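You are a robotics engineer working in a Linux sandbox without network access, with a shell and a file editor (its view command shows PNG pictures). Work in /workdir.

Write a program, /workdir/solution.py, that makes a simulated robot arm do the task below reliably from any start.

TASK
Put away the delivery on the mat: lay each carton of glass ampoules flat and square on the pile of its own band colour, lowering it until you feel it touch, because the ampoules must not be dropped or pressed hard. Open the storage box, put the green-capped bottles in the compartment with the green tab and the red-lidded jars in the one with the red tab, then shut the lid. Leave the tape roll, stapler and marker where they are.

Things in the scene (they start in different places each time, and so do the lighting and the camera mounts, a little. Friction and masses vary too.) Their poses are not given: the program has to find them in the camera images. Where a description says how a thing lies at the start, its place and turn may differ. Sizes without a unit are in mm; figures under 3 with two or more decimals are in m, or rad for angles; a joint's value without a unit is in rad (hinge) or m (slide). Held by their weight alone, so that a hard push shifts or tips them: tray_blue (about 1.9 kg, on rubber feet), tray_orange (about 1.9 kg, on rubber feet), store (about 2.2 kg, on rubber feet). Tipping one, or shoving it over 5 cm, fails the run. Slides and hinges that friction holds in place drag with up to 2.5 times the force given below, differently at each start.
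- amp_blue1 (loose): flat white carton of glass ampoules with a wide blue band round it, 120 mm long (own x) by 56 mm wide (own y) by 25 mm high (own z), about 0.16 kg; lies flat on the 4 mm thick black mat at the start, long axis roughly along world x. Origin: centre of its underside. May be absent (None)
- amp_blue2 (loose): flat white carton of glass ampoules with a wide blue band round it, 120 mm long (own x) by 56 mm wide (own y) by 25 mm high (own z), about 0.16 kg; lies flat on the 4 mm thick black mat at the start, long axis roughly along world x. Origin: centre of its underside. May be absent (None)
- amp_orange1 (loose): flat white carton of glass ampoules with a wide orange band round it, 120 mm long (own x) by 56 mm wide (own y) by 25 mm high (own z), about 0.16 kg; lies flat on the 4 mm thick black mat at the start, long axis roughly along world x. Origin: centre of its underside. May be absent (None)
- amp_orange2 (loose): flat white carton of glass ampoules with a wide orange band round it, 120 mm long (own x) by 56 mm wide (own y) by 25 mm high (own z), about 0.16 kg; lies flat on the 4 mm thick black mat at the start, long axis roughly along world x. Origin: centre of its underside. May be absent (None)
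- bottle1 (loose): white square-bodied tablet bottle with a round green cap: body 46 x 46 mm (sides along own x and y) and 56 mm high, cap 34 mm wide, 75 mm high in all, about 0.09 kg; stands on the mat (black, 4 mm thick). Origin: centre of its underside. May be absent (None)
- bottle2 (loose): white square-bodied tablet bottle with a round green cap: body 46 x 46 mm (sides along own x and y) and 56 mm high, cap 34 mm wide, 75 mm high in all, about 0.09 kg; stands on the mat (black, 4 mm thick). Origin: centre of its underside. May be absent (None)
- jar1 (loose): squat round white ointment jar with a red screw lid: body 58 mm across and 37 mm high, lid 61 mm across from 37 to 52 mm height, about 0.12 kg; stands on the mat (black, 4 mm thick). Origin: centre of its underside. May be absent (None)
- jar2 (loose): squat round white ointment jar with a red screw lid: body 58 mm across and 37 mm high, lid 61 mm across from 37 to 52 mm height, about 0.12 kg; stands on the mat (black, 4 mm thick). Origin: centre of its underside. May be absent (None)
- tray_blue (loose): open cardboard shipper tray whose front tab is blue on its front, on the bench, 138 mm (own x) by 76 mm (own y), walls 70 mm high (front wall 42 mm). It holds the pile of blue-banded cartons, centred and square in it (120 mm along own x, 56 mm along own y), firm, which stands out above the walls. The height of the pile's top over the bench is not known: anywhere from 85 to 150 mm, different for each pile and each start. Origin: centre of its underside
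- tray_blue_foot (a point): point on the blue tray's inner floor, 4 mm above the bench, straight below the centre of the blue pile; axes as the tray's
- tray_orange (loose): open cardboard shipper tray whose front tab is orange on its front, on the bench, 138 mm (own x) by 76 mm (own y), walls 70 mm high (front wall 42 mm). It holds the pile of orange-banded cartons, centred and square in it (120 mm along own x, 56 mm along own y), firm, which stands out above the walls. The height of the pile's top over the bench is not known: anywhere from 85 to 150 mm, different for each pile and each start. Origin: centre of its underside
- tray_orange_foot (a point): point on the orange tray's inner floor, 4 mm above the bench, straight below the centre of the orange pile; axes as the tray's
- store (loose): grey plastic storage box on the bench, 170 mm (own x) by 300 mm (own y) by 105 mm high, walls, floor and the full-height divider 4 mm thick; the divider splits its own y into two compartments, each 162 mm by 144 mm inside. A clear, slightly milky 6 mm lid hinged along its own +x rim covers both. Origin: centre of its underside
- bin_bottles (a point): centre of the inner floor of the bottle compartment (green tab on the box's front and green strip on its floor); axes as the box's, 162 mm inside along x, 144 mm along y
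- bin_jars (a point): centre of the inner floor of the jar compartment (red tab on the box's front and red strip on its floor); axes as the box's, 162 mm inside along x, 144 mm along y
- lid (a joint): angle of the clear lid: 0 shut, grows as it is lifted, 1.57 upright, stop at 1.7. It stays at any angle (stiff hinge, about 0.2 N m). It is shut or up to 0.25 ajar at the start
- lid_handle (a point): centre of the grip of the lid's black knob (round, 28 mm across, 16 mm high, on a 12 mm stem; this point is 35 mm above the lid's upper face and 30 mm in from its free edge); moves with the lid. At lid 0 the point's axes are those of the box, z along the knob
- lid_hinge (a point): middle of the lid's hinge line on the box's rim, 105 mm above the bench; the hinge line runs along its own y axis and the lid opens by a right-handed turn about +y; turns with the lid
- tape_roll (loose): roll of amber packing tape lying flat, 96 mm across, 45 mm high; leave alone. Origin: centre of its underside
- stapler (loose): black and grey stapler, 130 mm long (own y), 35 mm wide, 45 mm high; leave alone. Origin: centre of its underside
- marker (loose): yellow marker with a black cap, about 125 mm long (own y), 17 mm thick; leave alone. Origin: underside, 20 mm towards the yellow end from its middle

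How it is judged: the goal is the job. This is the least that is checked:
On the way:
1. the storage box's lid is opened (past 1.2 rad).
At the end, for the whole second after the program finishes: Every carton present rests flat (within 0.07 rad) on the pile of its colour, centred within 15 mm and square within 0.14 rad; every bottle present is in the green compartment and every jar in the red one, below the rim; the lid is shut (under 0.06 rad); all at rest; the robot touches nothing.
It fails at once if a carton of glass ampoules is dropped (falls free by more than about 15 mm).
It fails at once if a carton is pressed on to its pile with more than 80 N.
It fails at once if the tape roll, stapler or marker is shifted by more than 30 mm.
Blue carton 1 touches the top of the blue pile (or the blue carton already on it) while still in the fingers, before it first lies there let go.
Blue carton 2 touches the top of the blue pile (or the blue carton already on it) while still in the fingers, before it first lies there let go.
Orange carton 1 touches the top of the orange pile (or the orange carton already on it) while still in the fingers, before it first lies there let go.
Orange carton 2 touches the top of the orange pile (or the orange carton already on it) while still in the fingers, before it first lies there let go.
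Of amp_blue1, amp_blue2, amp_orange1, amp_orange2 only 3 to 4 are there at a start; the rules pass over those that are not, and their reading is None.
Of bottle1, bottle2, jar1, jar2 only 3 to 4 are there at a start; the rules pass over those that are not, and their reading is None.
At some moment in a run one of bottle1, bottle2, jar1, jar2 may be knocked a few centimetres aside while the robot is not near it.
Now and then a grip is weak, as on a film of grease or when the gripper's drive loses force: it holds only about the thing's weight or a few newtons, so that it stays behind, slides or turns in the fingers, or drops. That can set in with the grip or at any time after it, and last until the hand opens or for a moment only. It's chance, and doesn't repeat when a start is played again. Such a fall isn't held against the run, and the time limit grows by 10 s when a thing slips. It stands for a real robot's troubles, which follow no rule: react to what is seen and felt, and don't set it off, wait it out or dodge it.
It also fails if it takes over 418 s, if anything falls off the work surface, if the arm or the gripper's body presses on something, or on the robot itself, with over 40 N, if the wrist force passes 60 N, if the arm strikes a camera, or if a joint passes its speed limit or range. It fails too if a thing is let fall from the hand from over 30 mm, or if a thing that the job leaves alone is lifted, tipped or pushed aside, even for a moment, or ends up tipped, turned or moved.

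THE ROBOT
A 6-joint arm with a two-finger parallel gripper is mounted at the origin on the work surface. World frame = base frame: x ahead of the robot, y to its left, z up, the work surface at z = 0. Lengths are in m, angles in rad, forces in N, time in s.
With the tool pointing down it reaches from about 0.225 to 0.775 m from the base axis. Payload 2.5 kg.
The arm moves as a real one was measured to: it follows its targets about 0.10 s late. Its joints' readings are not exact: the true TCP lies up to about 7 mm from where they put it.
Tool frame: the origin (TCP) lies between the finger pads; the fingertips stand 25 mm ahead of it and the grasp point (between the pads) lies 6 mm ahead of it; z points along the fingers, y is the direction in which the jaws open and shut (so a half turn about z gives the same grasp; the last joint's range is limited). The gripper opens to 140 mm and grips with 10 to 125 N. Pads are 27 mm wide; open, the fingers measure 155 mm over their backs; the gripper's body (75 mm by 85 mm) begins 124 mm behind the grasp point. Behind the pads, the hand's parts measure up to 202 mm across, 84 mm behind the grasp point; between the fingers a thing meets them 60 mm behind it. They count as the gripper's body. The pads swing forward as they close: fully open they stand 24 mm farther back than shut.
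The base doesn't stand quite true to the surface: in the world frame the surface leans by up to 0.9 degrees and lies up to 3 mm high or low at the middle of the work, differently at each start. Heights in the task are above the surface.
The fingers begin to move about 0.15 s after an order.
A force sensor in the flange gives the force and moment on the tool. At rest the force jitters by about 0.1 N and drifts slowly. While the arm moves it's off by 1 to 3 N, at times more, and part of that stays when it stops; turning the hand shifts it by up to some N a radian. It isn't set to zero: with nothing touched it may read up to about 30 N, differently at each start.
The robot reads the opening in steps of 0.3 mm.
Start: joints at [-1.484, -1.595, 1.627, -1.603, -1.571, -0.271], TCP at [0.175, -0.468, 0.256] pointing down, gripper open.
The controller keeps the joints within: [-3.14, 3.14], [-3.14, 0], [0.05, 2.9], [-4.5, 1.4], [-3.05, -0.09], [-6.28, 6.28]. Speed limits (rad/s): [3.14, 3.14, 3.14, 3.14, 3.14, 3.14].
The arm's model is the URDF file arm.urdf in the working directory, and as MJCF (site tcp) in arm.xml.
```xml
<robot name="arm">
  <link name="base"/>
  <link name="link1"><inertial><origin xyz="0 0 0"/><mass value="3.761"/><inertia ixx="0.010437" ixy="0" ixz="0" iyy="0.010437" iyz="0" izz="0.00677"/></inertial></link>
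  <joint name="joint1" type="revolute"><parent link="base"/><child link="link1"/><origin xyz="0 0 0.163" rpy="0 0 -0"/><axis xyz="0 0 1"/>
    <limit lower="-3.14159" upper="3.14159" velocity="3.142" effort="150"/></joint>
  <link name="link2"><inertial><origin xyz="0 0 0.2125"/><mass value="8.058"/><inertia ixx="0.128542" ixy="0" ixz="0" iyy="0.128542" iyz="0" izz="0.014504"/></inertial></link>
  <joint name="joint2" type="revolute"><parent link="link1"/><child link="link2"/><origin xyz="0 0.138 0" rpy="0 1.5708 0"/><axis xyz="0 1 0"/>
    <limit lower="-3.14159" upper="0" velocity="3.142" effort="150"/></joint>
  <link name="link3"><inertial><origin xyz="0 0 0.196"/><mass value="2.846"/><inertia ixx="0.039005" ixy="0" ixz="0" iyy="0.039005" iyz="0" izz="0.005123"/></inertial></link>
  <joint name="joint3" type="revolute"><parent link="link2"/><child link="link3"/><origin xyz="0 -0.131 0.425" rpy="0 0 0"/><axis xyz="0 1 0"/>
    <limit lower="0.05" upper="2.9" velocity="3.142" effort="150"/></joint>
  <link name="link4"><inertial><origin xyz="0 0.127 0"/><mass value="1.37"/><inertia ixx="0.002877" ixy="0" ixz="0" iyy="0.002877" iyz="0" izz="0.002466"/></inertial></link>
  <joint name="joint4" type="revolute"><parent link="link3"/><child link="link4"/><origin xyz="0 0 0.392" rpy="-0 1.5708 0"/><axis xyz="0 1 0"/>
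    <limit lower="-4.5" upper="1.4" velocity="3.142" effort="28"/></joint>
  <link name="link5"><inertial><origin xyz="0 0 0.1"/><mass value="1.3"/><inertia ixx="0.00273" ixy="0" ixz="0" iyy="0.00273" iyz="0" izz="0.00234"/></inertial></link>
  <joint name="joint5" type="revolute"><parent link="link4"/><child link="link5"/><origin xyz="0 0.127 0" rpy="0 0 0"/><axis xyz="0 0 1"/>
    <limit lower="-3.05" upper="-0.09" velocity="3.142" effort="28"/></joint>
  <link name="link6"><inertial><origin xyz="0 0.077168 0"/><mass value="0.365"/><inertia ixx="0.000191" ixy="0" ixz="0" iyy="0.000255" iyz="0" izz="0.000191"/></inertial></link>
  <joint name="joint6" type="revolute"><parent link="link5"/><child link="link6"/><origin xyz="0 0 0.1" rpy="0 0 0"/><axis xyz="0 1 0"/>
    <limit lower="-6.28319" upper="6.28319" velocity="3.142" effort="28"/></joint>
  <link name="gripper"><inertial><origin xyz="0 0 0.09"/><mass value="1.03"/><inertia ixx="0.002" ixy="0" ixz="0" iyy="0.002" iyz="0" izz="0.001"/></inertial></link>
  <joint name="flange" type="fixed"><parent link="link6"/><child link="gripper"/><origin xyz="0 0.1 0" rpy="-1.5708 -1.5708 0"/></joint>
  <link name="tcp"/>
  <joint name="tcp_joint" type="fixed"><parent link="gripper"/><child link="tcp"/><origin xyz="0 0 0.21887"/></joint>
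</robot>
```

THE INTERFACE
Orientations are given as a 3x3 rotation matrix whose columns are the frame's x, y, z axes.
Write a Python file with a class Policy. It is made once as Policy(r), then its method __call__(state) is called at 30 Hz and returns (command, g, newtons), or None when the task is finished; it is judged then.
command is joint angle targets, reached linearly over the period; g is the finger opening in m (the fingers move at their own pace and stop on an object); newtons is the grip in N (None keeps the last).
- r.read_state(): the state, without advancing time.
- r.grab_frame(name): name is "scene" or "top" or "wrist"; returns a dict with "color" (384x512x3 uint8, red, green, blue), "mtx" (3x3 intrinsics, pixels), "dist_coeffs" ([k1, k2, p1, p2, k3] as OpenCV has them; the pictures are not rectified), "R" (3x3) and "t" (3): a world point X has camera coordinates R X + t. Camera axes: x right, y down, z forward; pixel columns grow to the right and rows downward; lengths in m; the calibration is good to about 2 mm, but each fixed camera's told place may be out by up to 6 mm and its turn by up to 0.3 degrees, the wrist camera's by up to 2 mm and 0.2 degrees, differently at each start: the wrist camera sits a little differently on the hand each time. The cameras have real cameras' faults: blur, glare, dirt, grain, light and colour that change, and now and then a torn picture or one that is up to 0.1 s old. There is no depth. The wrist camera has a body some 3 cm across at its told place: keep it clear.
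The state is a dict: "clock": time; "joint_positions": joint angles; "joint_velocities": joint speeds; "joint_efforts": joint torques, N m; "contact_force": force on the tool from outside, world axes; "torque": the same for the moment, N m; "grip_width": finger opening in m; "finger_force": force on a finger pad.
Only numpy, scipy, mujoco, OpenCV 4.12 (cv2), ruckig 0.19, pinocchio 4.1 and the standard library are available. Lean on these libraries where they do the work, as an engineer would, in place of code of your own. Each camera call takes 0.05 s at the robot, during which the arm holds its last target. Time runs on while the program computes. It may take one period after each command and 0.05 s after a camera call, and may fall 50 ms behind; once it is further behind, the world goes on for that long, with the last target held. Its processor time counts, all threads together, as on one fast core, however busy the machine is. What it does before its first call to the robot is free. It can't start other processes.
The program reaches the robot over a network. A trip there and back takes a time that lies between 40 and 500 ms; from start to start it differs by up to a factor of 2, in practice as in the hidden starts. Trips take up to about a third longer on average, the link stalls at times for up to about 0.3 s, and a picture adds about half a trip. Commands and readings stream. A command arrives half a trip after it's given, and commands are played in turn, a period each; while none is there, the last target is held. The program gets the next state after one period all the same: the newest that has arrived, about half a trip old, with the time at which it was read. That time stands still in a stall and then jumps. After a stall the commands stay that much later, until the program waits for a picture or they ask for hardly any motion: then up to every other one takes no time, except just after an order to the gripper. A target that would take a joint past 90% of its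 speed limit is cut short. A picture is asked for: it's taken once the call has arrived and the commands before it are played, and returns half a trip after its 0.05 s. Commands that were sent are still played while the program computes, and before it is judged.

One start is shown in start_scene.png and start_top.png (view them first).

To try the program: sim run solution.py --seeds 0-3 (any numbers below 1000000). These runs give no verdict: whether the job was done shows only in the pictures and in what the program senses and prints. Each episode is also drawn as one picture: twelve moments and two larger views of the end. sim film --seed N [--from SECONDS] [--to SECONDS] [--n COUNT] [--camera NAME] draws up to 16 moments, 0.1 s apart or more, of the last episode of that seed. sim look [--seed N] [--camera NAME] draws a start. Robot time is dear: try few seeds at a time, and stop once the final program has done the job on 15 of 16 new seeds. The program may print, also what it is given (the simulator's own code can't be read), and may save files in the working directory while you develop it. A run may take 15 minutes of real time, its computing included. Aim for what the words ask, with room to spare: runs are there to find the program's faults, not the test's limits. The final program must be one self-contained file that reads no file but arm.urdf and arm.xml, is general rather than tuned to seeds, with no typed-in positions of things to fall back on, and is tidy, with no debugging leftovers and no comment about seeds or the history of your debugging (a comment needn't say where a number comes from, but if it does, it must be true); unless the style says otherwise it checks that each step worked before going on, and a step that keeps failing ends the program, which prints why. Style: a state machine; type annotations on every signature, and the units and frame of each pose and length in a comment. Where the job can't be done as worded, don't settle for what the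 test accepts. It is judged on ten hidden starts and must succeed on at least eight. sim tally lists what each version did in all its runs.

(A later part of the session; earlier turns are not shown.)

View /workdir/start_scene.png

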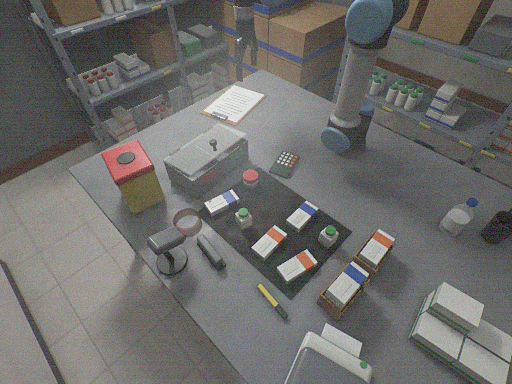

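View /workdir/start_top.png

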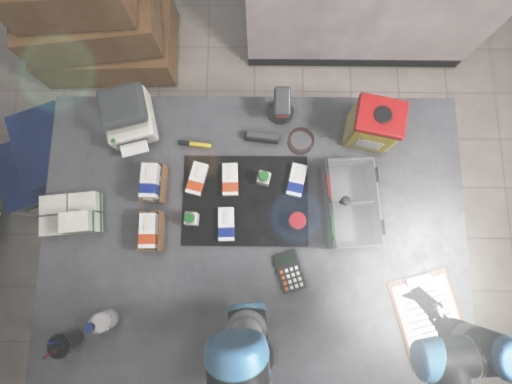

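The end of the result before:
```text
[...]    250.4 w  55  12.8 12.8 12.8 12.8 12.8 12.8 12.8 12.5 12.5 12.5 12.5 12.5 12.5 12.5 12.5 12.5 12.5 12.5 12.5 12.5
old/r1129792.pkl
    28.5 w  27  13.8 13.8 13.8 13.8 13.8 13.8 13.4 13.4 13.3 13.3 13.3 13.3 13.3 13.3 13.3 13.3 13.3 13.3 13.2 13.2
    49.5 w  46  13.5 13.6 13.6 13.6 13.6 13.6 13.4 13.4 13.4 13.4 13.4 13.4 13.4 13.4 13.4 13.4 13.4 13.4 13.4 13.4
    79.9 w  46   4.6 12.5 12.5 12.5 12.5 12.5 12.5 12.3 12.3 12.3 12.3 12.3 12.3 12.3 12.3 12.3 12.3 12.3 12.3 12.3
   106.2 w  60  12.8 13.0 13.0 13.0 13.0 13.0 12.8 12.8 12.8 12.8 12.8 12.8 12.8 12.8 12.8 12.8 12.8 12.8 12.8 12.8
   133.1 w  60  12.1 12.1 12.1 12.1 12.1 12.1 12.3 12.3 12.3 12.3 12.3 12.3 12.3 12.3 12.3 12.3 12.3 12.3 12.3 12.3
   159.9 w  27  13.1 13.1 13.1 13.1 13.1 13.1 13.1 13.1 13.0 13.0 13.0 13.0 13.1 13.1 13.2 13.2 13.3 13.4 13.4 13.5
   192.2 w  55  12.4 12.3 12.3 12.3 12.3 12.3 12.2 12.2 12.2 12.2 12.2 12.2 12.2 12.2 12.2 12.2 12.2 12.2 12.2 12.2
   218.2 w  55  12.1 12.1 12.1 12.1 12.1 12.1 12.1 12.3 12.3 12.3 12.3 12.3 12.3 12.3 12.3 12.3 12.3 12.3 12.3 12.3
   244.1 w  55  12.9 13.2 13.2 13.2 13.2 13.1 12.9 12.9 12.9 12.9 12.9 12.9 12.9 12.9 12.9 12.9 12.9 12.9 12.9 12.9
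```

```bash
cd /workdir; md5sum solution.py; for s in 300-303 304-307; do sim run solution.py --seeds $s 2>&1 | tee g$s.txt; done
```

```text
ae8f77cf183cd4d709f8dbfa327b84fb  solution.py
seed 300: ran (269.38 s, 5.08 s of it while the program computed)
  peaks (forces smoothed over 0.04 s; joint_speed as a share of its limit): {'wrist_N': 29.35, 'joint_speed': 0.53}
  printed:
      14.0 s  on the mat: 1 blue carton, 2 orange carton, 2 jar, 2 bottle
      39.2 s  lid open at 1.60 rad
      68.3 s  jar stored
      94.8 s  bottle stored
     122.7 s  bottle stored
     150.1 s  jar stored
     172.4 s  lid shut
     207.9 s  orange carton stacked, 2.7 mm off and 0.001 rad askew
     234.2 s  blue carton stacked, 2.4 mm off and 0.002 rad askew
     260.9 s  orange carton stacked, 2.8 mm off and 0.001 rad askew
     267.8 s  everything is put away
seed 301: ran (291.1 s, 5.0 s of it while the program computed)
  peaks (forces smoothed over 0.04 s; joint_speed as a share of its limit): {'wrist_N': 27.43, 'joint_speed': 0.63}
  printed:
      13.4 s  on the mat: 2 orange carton, 1 blue carton, 2 jar, 2 bottle
      37.6 s  lid open at 1.60 rad
      63.9 s  jar stored
      87.7 s  bottle stored
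     113.5 s  jar stored
     139.8 s  bottle stored
     162.0 s  lid shut
     197.8 s  orange carton stacked, 1.0 mm off and 0.005 rad askew
     209.8 s  the blue carton slipped out of the fingers
     240.2 s  blue carton stacked, 1.5 mm off and 0.006 rad askew
     252.0 s  the orange carton slipped out of the fingers
     282.9 s  orange carton stacked, 1.1 mm off and 0.002 rad askew
     289.6 s  everything is put away
seed 302: ran (301.0 s, 4.81 s of it while the program computed)
  peaks (forces smoothed over 0.04 s; joint_speed as a share of its limit): {'wrist_N': 29.78, 'joint_speed': 0.52}
  printed:
      14.2 s  on the mat: 2 orange carton, 2 blue carton, 2 jar, 2 bottle
      40.3 s  lid open at 1.60 rad
      69.1 s  bottle stored
      95.7 s  jar stored
     121.4 s  bottle stored
     149.6 s  jar stored
     172.5 s  lid shut
     209.4 s  orange carton stacked, 2.0 mm off and 0.003 rad askew
     237.5 s  blue carton stacked, 2.0 mm off and 0.002 rad askew
     265.1 s  orange carton stacked, 2.1 mm off and 0.003 rad askew
     292.6 s  blue carton stacked, 2.3 mm off and 0.004 rad askew
     299.3 s  everything is put away
seed 303: ran (270.26 s, 5.51 s of it while the program computed)
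  peaks (forces smoothed over 0.04 s; joint_speed as a share of its limit): {'wrist_N': 26.59, 'joint_speed': 0.57}
  printed:
      12.8 s  on the mat: 1 blue carton, 2 orange carton, 2 jar, 2 bottle
      36.3 s  lid open at 1.60 rad
      63.2 s  jar stored
      88.9 s  bottle stored
     115.6 s  bottle stored
     127.2 s  the jar slipped out of the fingers
     158.2 s  jar stored
     179.6 s  lid shut
     213.6 s  blue carton stacked, 2.5 mm off and 0.002 rad askew
     238.3 s  orange carton stacked, 2.5 mm off and 0.002 rad askew
     262.8 s  orange carton stacked, 2.6 mm off and 0.003 rad askew
     268.8 s  everything is put away
seed 300 drawn, picture: /workdir/pics/film_64_300.png
seed 301 drawn, picture: /workdir/pics/film_64_301.png
seed 302 drawn, picture: /workdir/pics/film_64_302.png
seed 303 drawn, picture: /workdir/pics/film_64_303.png
4 run
seed 304: ran (276.77 s, 5.73 s of it while the program computed)
  peaks (forces smoothed over 0.04 s; joint_speed as a share of its limit): {'wrist_N': 25.57, 'joint_speed': 0.53}
  printed:
      12.8 s  on the mat: 2 blue carton, 2 orange carton, 2 bottle, 1 jar
      36.6 s  lid open at 1.60 rad
      63.9 s  jar stored
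      90.4 s  bottle stored
     119.1 s  bottle stored
     139.9 s  lid shut
     159.8 s  the orange carton slipped out of the fingers
     190.6 s  orange carton stacked, 0.6 mm off and 0.004 rad askew
     216.2 s  orange carton stacked, 1.1 mm off and 0.001 rad askew
     242.9 s  blue carton stacked, 1.2 mm off and 0.000 rad askew
     269.0 s  blue carton stacked, 0.5 mm off and 0.003 rad askew
     275.3 s  everything is put away
seed 305: ran (301.8 s, 7.41 s of it while the program computed)
  peaks (forces smoothed over 0.04 s; joint_speed as a share of its limit): {'wrist_N': 26.37, 'joint_speed': 0.59}
  printed:
      13.6 s  on the mat: 2 orange carton, 2 blue carton, 2 bottle, 1 jar
      39.0 s  lid open at 1.60 rad
      66.8 s  jar stored
      79.4 s  the bottle slipped out of the fingers
     111.0 s  bottle stored
     115.5 s  PICK failed: the bottle has moved
     143.0 s  bottle stored
     164.2 s  lid shut
     199.4 s  blue carton stacked, 2.0 mm off and 0.001 rad askew
     211.2 s  the orange carton slipped out of the fingers
     242.6 s  orange carton stacked, 2.2 mm off and 0.000 rad askew
     267.8 s  blue carton stacked, 2.1 mm off and 0.002 rad askew
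     293.8 s  orange carton stacked, 2.1 mm off and 0.003 rad askew
     300.2 s  everything is put away
seed 306: ran (296.67 s, 6.23 s of it while the program computed)
  peaks (forces smoothed over 0.04 s; joint_speed as a share of its limit): {'wrist_N': 28.97, 'joint_speed': 0.68}
  printed:
      13.9 s  on the mat: 2 orange carton, 2 blue carton, 2 jar, 1 bottle
      39.2 s  lid open at 1.61 rad
      72.4 s  bottle stored
      84.6 s  the jar slipped out of the fingers
     117.6 s  jar stored
     146.2 s  jar stored
     167.9 s  lid shut
     204.9 s  orange carton stacked, 2.3 mm off and 0.000 rad askew
     232.5 s  blue carton stacked, 2.4 mm off and 0.002 rad askew
     260.8 s  orange carton stacked, 2.3 mm off and 0.000 rad askew
     288.2 s  blue carton stacked, 2.3 mm off and 0.000 rad askew
     295.1 s  everything is put away
seed 307: ran (278.08 s, 5.03 s of it while the program computed)
  peaks (forces smoothed over 0.04 s; joint_speed as a share of its limit): {'wrist_N': 28.8, 'joint_speed': 0.52}
  printed:
      13.5 s  on the mat: 2 blue carton, 2 orange carton, 1 jar, 2 bottle
      38.0 s  lid open at 1.62 rad
      65.6 s  bottle stored
      93.8 s  bottle stored
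     120.5 s  jar stored
     141.8 s  lid shut
     176.4 s  orange carton stacked, 3.2 mm off and 0.001 rad askew
     188.8 s  the blue carton slipped out of the fingers
     219.4 s  blue carton stacked, 3.4 mm off and 0.001 rad askew
     245.0 s  orange carton stacked, 3.3 mm off and 0.001 rad askew
     270.4 s  blue carton stacked, 3.5 mm off and 0.001 rad askew
     276.5 s  everything is put away
seed 304 drawn, picture: /workdir/pics/film_68_304.png
seed 305 drawn, picture: /workdir/pics/film_68_305.png
seed 306 drawn, picture: /workdir/pics/film_68_306.png
seed 307 drawn, picture: /workdir/pics/film_68_307.png
4 run
```

```bash
cd /workdir; for s in 308-311 312-315; do sim run solution.py --seeds $s 2>&1 | tee g$s.txt; done
```

```text
seed 308: ran (261.15 s, 4.91 s of it while the program computed)
  peaks (forces smoothed over 0.04 s; joint_speed as a share of its limit): {'wrist_N': 28.0, 'joint_speed': 0.61}
  printed:
      13.5 s  on the mat: 2 blue carton, 2 orange carton, 2 bottle, 1 jar
      38.0 s  lid open at 1.59 rad
      63.8 s  bottle stored
      89.9 s  bottle stored
     115.6 s  jar stored
     137.7 s  lid shut
     173.3 s  blue carton stacked, 0.5 mm off and 0.002 rad askew
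     201.3 s  orange carton stacked, 0.5 mm off and 0.003 rad askew
     227.6 s  orange carton stacked, 0.6 mm off and 0.003 rad askew
     253.2 s  blue carton stacked, 0.6 mm off and 0.002 rad askew
     259.6 s  everything is put away
seed 309: ran (272.52 s, 4.81 s of it while the program computed)
  peaks (forces smoothed over 0.04 s; joint_speed as a share of its limit): {'wrist_N': 27.78, 'joint_speed': 0.63}
  printed:
      14.2 s  on the mat: 2 orange carton, 2 blue carton, 1 jar, 2 bottle
      39.7 s  lid open at 1.59 rad
      46.7 s  PICK failed: the bottle has moved
      72.2 s  bottle stored
      99.3 s  jar stored
     125.9 s  bottle stored
     148.0 s  lid shut
     184.9 s  blue carton stacked, 1.0 mm off and 0.003 rad askew
     211.8 s  orange carton stacked, 1.0 mm off and 0.002 rad askew
     239.0 s  blue carton stacked, 1.1 mm off and 0.002 rad askew
     264.0 s  orange carton stacked, 0.9 mm off and 0.003 rad askew
     270.9 s  everything is put away
seed 310: ran (268.83 s, 5.24 s of it while the program computed)
  peaks (forces smoothed over 0.04 s; joint_speed as a share of its limit): {'wrist_N': 28.38, 'joint_speed': 0.55}
  printed:
      13.6 s  on the mat: 2 blue carton, 2 orange carton, 2 jar, 1 bottle
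      38.7 s  lid open at 1.60 rad
      67.0 s  jar stored
      94.0 s  bottle stored
     121.9 s  jar stored
     144.6 s  lid shut
     180.8 s  blue carton stacked, 1.4 mm off and 0.000 rad askew
     208.2 s  orange carton stacked, 1.0 mm off and 0.005 rad askew
     234.9 s  blue carton stacked, 1.8 mm off and 0.002 rad askew
     260.7 s  orange carton stacked, 1.2 mm off and 0.005 rad askew
     267.2 s  everything is put away
seed 311: ran (257.29 s, 4.77 s of it while the program computed)
  peaks (forces smoothed over 0.04 s; joint_speed as a share of its limit): {'wrist_N': 27.66, 'joint_speed': 0.67}
  printed:
      13.2 s  on the mat: 2 orange carton, 2 blue carton, 2 jar, 1 bottle
      36.9 s  lid open at 1.60 rad
      62.1 s  bottle stored
      86.2 s  jar stored
      90.8 s  PICK failed: the jar has moved
     116.7 s  jar stored
     139.0 s  lid shut
     173.3 s  blue carton stacked, 1.2 mm off and 0.001 rad askew
     199.1 s  blue carton stacked, 1.4 mm off and 0.003 rad askew
     224.0 s  orange carton stacked, 1.6 mm off and 0.001 rad askew
     249.2 s  orange carton stacked, 1.3 mm off and 0.001 rad askew
     255.7 s  everything is put away
seed 308 drawn, picture: /workdir/pics/film_72_308.png
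seed 309 drawn, picture: /workdir/pics/film_72_309.png
seed 310 drawn, picture: /workdir/pics/film_72_310.png
seed 311 drawn, picture: /workdir/pics/film_72_311.png
4 run
seed 312: ran (256.82 s, 4.72 s of it while the program computed)
  peaks (forces smoothed over 0.04 s; joint_speed as a share of its limit): {'wrist_N': 28.4, 'joint_speed': 0.55}
  printed:
      13.1 s  on the mat: 2 orange carton, 2 blue carton, 2 jar, 1 bottle
      37.1 s  lid open at 1.60 rad
      63.1 s  jar stored
      87.8 s  jar stored
      91.8 s  PICK failed: the bottle has moved
     116.0 s  bottle stored
     138.2 s  lid shut
     172.5 s  orange carton stacked, 2.7 mm off and 0.002 rad askew
     198.4 s  blue carton stacked, 2.7 mm off and 0.001 rad askew
     223.7 s  orange carton stacked, 2.9 mm off and 0.001 rad askew
     249.3 s  blue carton stacked, 2.8 mm off and 0.001 rad askew
     255.3 s  everything is put away
seed 313: ran (261.78 s, 4.27 s of it while the program computed)
  peaks (forces smoothed over 0.04 s; joint_speed as a share of its limit): {'wrist_N': 23.78, 'joint_speed': 0.57}
  printed:
      12.9 s  on the mat: 2 blue carton, 2 orange carton, 2 jar, 1 bottle
      35.9 s  lid open at 1.59 rad
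      63.9 s  bottle stored
      89.2 s  jar stored
      93.8 s  PICK failed: the jar has moved
     118.7 s  jar stored
     140.1 s  lid shut
     174.8 s  orange carton stacked, 0.8 mm off and 0.003 rad askew
     201.7 s  blue carton stacked, 0.9 mm off and 0.002 rad askew
     228.1 s  blue carton stacked, 1.2 mm off and 0.001 rad askew
     254.0 s  orange carton stacked, 1.0 mm off and 0.004 rad askew
     260.3 s  everything is put away
seed 314: ran (279.17 s, 6.5 s of it while the program computed)
  peaks (forces smoothed over 0.04 s; joint_speed as a share of its limit): {'wrist_N': 26.62, 'joint_speed': 0.62}
  printed:
      13.2 s  on the mat: 2 blue carton, 2 orange carton, 2 bottle, 1 jar
      37.4 s  lid open at 1.60 rad
      69.7 s  bottle stored
     100.0 s  jar stored
     131.7 s  bottle stored
     153.3 s  lid shut
     193.8 s  orange carton stacked, 0.6 mm off and 0.007 rad askew
     220.1 s  blue carton stacked, 0.8 mm off and 0.000 rad askew
     245.1 s  orange carton stacked, 1.4 mm off and 0.000 rad askew
     271.3 s  blue carton stacked, 0.5 mm off and 0.001 rad askew
     277.6 s  everything is put away
seed 315: ran (259.34 s, 4.98 s of it while the program computed)
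  peaks (forces smoothed over 0.04 s; joint_speed as a share of its limit): {'wrist_N': 28.43, 'joint_speed': 0.56}
  printed:
      13.0 s  on the mat: 1 orange carton, 2 blue carton, 2 jar, 2 bottle
      37.0 s  lid open at 1.61 rad
      64.9 s  bottle stored
      69.0 s  PICK failed: the jar has moved
      93.6 s  jar stored
     120.1 s  jar stored
     147.2 s  bottle stored
     168.3 s  lid shut
     201.7 s  blue carton stacked, 1.9 mm off and 0.005 rad askew
     226.9 s  orange carton stacked, 2.1 mm off and 0.002 rad askew
     251.9 s  blue carton stacked, 2.0 mm off and 0.004 rad askew
     257.8 s  everything is put away
seed 312 drawn, picture: /workdir/pics/film_76_312.png
seed 313 drawn, picture: /workdir/pics/film_76_313.png
seed 314 drawn, picture: /workdir/pics/film_76_314.png
seed 315 drawn, picture: /workdir/pics/film_76_315.png
4 run
```

```bash
cd /workdir; python -c "
import cv2,numpy as np,glob
ims=[]
for s in range(300,316):
    a=cv2.imread(glob.glob(f'pics/film_*_{s}.png')[-1]); w=a[675:1000,:600]; t=cv2.resize(a[800:1000,700:1100],(600,300),interpolation=cv2.INTER_CUBIC)
    im=np.vstack([w,t]).copy(); cv2.putText(im,str(s),(250,40),0,1,(0,255,255),2); ims.append(im)
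for k in (0,1): cv2.imwrite(f'end{k}.png',np.vstack([np.hstack(ims[8*k+i:8*k+i+4]) for i in (0,4)]))
"; sim tally | tail -8; md5sum solution.py; awk 'length>120' solution.py | wc -l; grep -n -i -E "seed|debug|todo|pickle|open\(" solution.py
python - <<'EOF'
import ast
t=ast.parse(open('/workdir/solution.py').read())
for n in ast.walk(t):
    if isinstance(n,ast.FunctionDef):
        if n.returns is None or any(a.annotation is None and a.arg!='self' for a in n.args.args): print('untyped',n.name)
import re; s=open('/workdir/solution.py').read()
print([w for w in set(re.findall(r'^([A-Z_]+) =',s,re.M))|set(re.findall(r'def (\w+)',s)) if len(re.findall(r'\b'+w+r'\b',s))<2])
EOF
```

View /workdir/end0.png

View /workdir/end1.png

```text
version 13, dbg.py: 1 runs, on seeds 114; peak wrist force 20 N, highest fall 1 mm, largest shift of a thing to be left alone 0 mm
version 14, cal.py: 4 runs, on seeds 0,12,109,114; peak wrist force 48 N, highest fall 1 mm, largest shift of a thing to be left alone 0 mm
version 15, dbg.py: 4 runs, on seeds 114-117; peak wrist force 32 N, highest fall 1 mm, largest shift of a thing to be left alone 0 mm
version 16, inj.py: 2 runs, on seeds 15-16; peak wrist force 27 N, highest fall 2 mm, largest shift of a thing to be left alone 0 mm
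version 17, solution.py: 8 runs, on seeds 200-207; peak wrist force 34 N, highest fall 2 mm, largest shift of a thing to be left alone 0 mm
version 18, dbg.py: 1 runs, on seeds 200; peak wrist force 13 N, highest fall 0 mm, largest shift of a thing to be left alone 0 mm
version 19, inj.py: 2 runs, on seeds 200,203; peak wrist force 28 N, highest fall 13 mm, largest shift of a thing to be left alone 0 mm
version 20, solution.py as it stands: 16 runs, on seeds 300-315; peak wrist force 30 N, highest fall 17 mm, largest shift of a thing to be left alone 0 mm
ae8f77cf183cd4d709f8dbfa327b84fb  solution.py
0
['__add__', '__call__']
```

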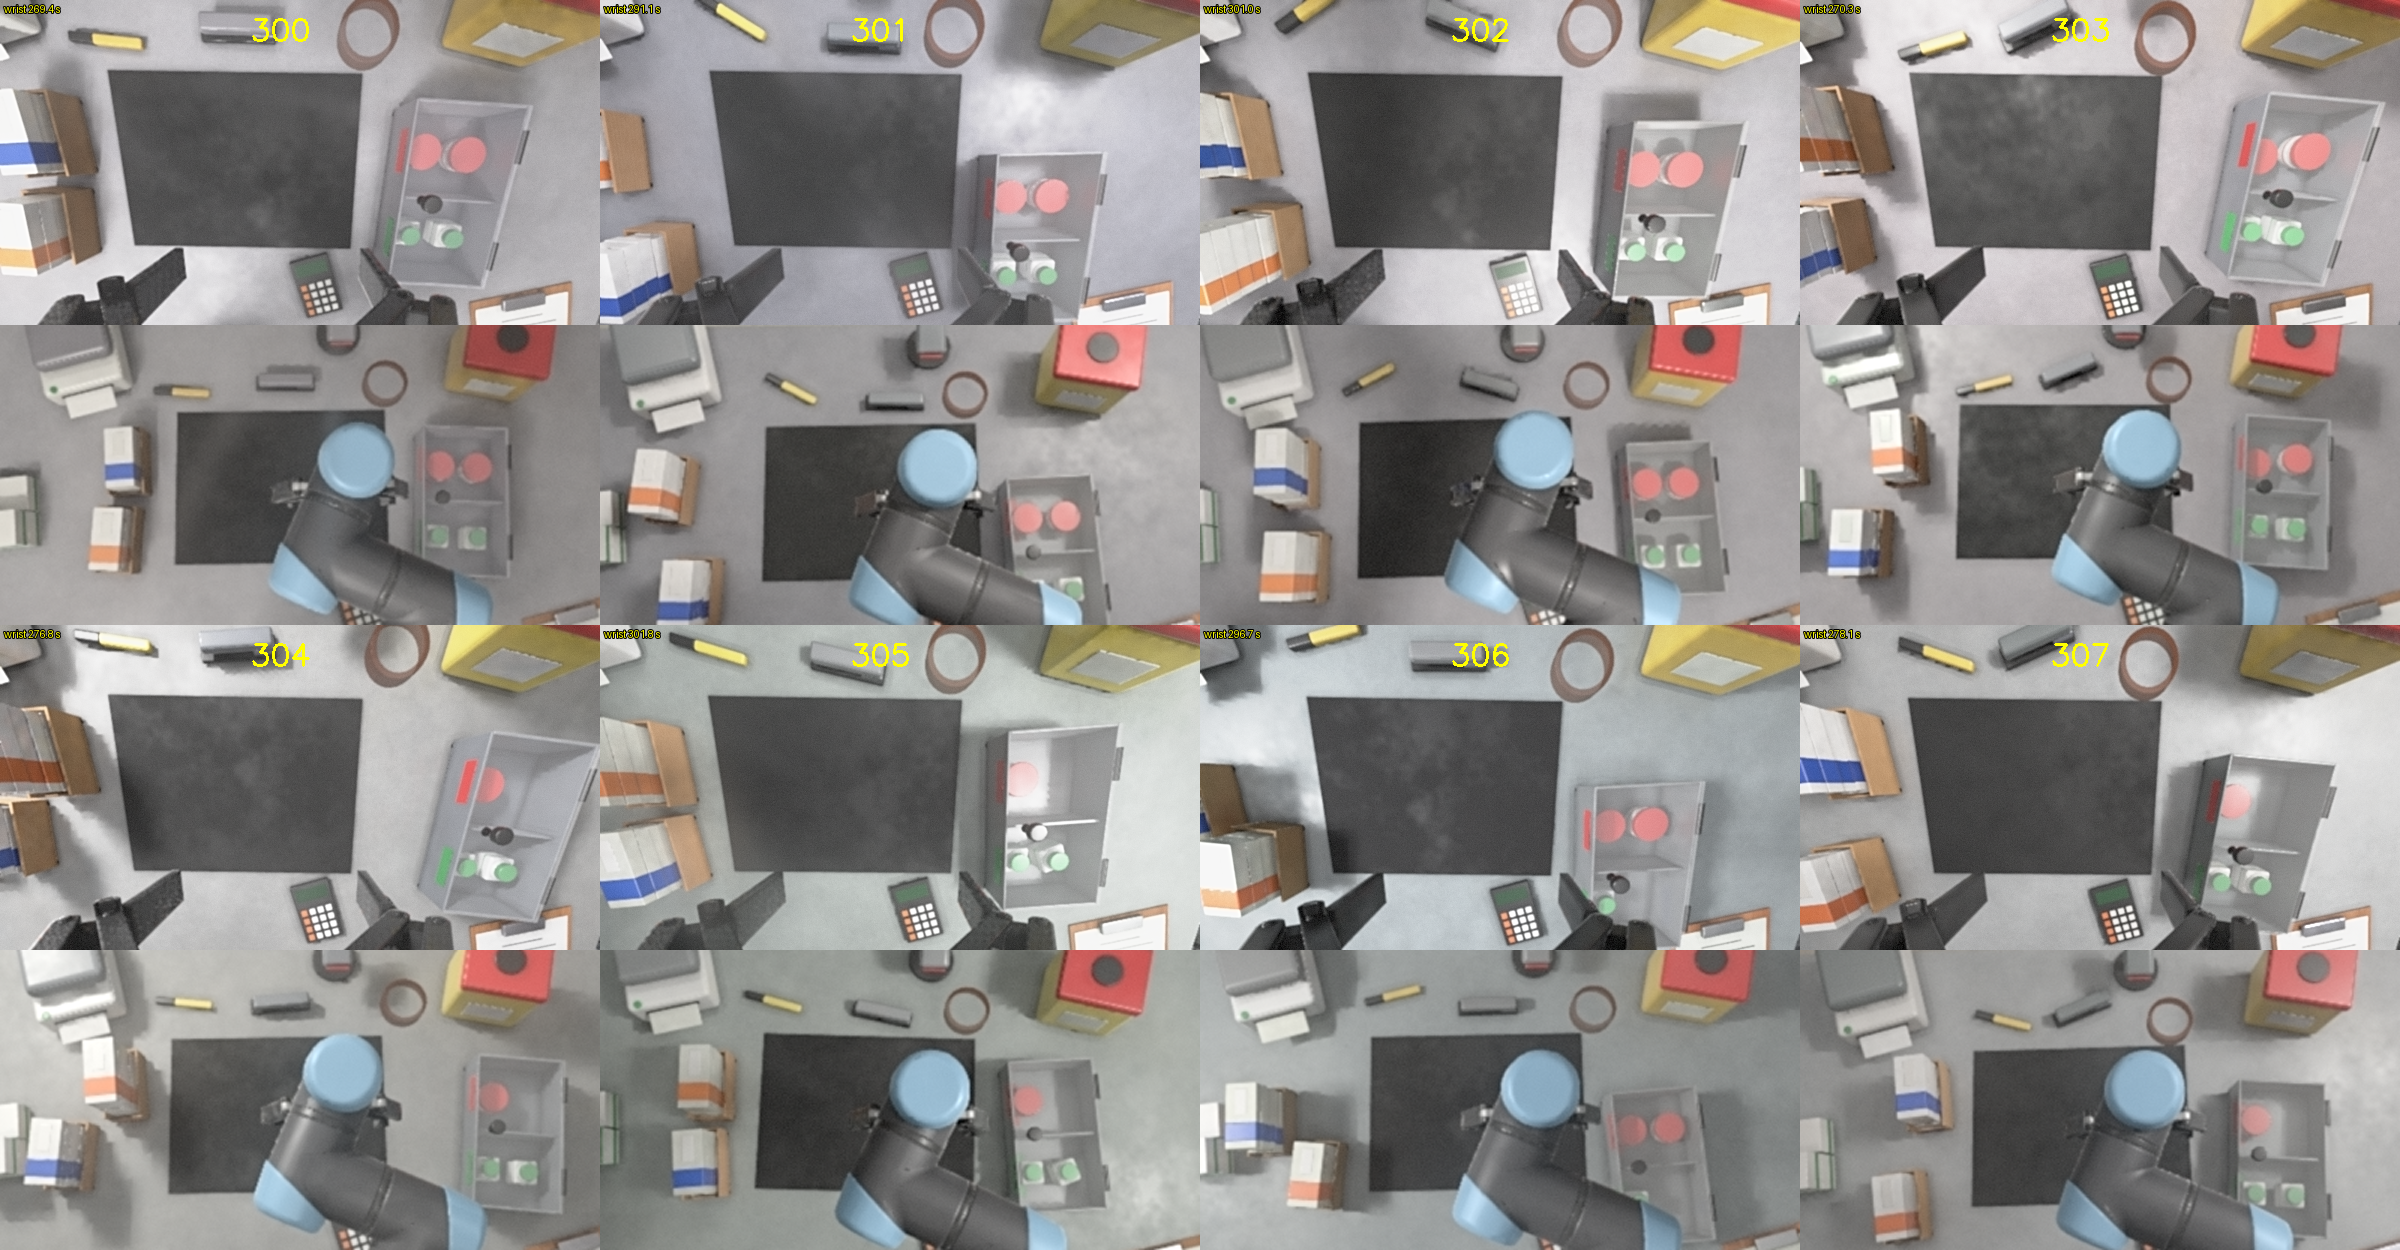

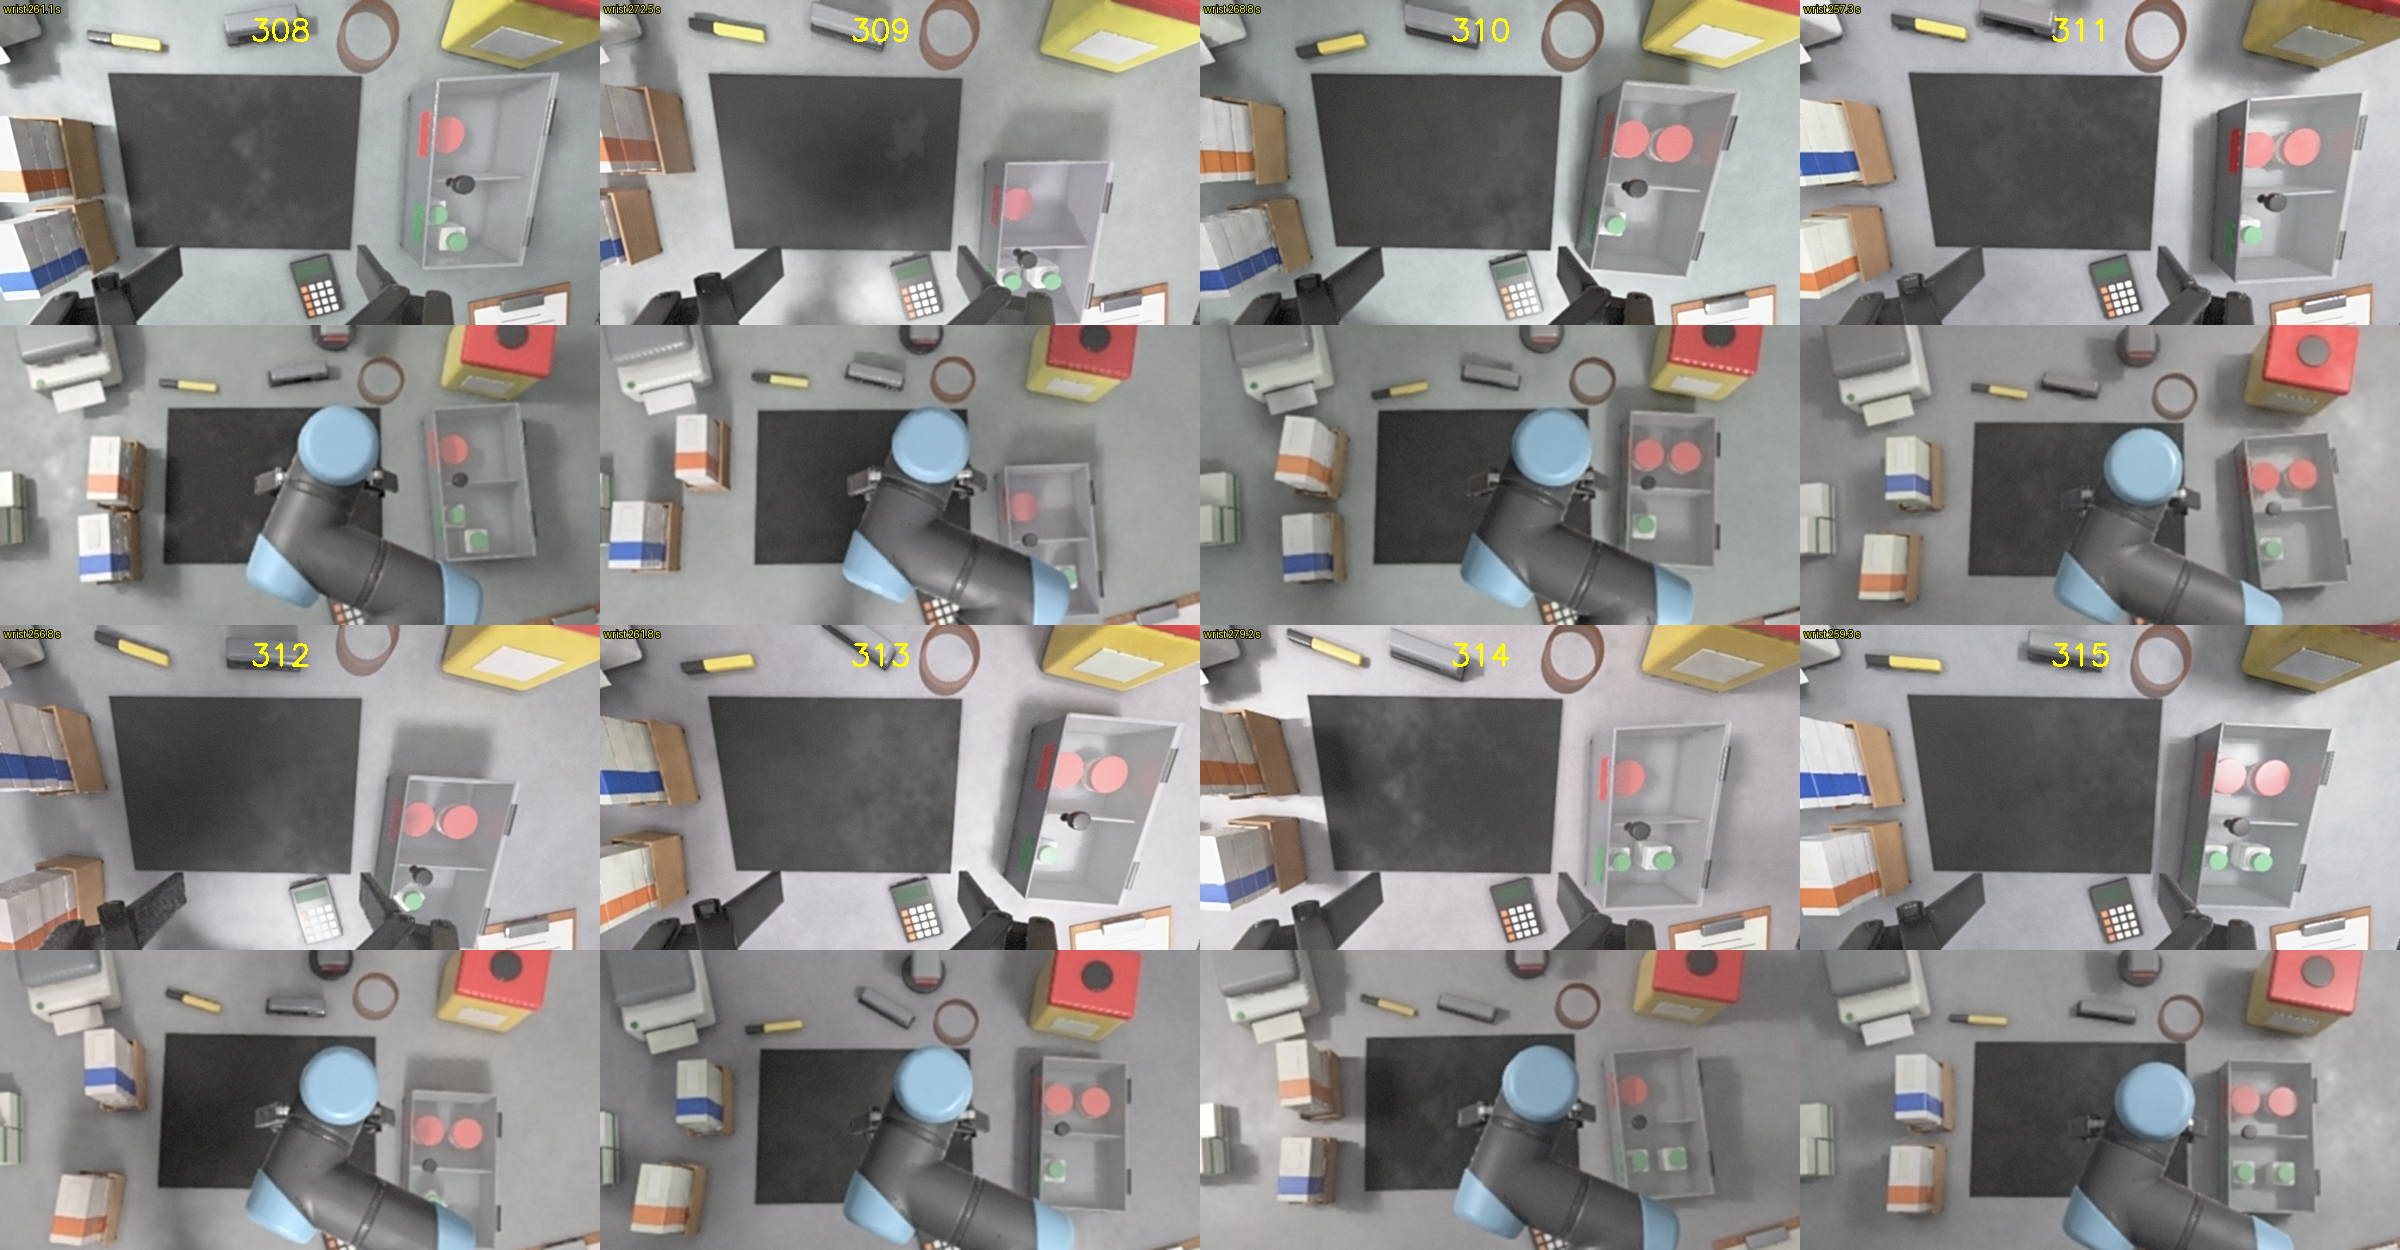

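```bash
cd /workdir; sim tally --help 2>&1 | head; sim film --seed 308 --from 50 --to 63 --n 16 --camera wrist
```

```text
usage: sim tally [-h] [program]

positional arguments:
  program

options:
  -h, --help  show this help message and exit
picture: /workdir/pics/part_8_308.png
```

View /workdir/pics/part_8_308.png

```bash
cd /workdir; sim tally solution.py | tail -20; grep -h -E "stacked|lid shut|^seed.*ran|slipped" g3*.txt | awk '/^seed/{printf "\n%s ",$2;next} /lid shut/{p=$1;next} /slipped/{printf "(slip) ";next} {printf "%.1f ",$1-p;p=$1}'
```

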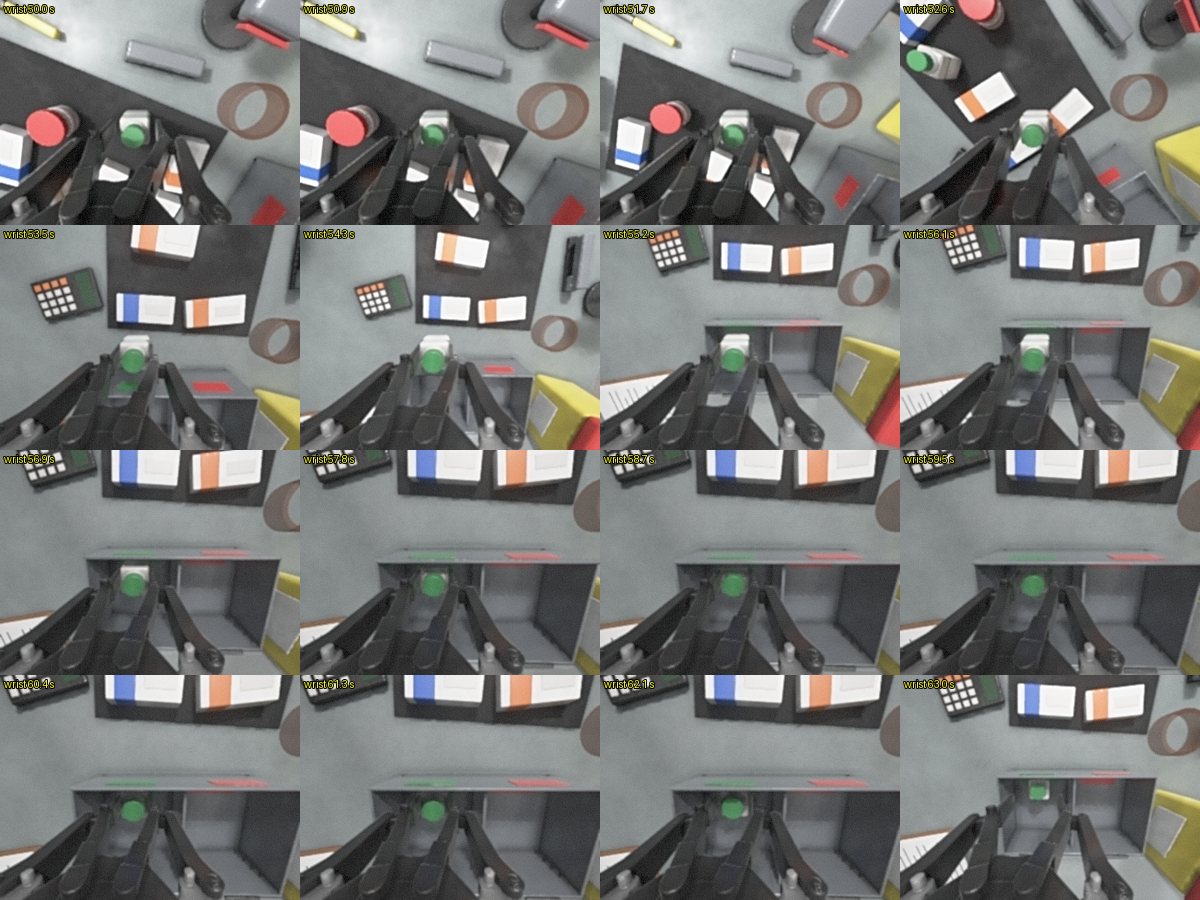

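```text
versions 1-8: 20 runs
version 9, solution.py: 4 runs, on seeds 100-103; peak wrist force 30 N, highest fall 2 mm, largest shift of a thing to be left alone 0 mm
version 10, dbg.py: 1 runs, on seeds 101; peak wrist force 11 N, highest fall 0 mm, largest shift of a thing to be left alone 0 mm
version 11, dbg.py: 1 runs, on seeds 101; peak wrist force 15 N, highest fall 0 mm, largest shift of a thing to be left alone 0 mm
version 12, solution.py: 12 runs, on seeds 101,104-114; peak wrist force 29 N, highest fall 1 mm, largest shift of a thing to be left alone 0 mm
version 13, dbg.py: 1 runs, on seeds 114; peak wrist force 20 N, highest fall 1 mm, largest shift of a thing to be left alone 0 mm
version 14, cal.py: 4 runs, on seeds 0,12,109,114; peak wrist force 48 N, highest fall 1 mm, largest shift of a thing to be left alone 0 mm
version 15, dbg.py: 4 runs, on seeds 114-117; peak wrist force 32 N, highest fall 1 mm, largest shift of a thing to be left alone 0 mm
version 16, inj.py: 2 runs, on seeds 15-16; peak wrist force 27 N, highest fall 2 mm, largest shift of a thing to be left alone 0 mm
version 17, solution.py: 8 runs, on seeds 200-207; peak wrist force 34 N, highest fall 2 mm, largest shift of a thing to be left alone 0 mm
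version 18, dbg.py: 1 runs, on seeds 200; peak wrist force 13 N, highest fall 0 mm, largest shift of a thing to be left alone 0 mm
version 19, inj.py: 2 runs, on seeds 200,203; peak wrist force 28 N, highest fall 13 mm, largest shift of a thing to be left alone 0 mm
version 20, solution.py as it stands: 16 runs, on seeds 300-315; peak wrist force 30 N, highest fall 17 mm, largest shift of a thing to be left alone 0 mm

300: 35.5 26.3 26.7 
301: 35.8 (slip) 42.4 (slip) 42.7 
302: 36.9 28.1 27.6 27.5 
303: (slip) 34.0 24.7 24.5 
304: (slip) 50.7 25.6 26.7 26.1 
305: (slip) 35.2 (slip) 43.2 25.2 26.0 
306: (slip) 37.0 27.6 28.3 27.4 
307: 34.6 (slip) 43.0 25.6 25.4 
308: 35.6 28.0 26.3 25.6 
309: 36.9 26.9 27.2 25.0 
310: 36.2 27.4 26.7 25.8 
311: 34.3 25.8 24.9 25.2 
312: 34.3 25.9 25.3 25.6 
313: 34.7 26.9 26.4 25.9 
314: 40.5 26.3 25.0 26.2 
315: 33.4 25.2 25.0
```

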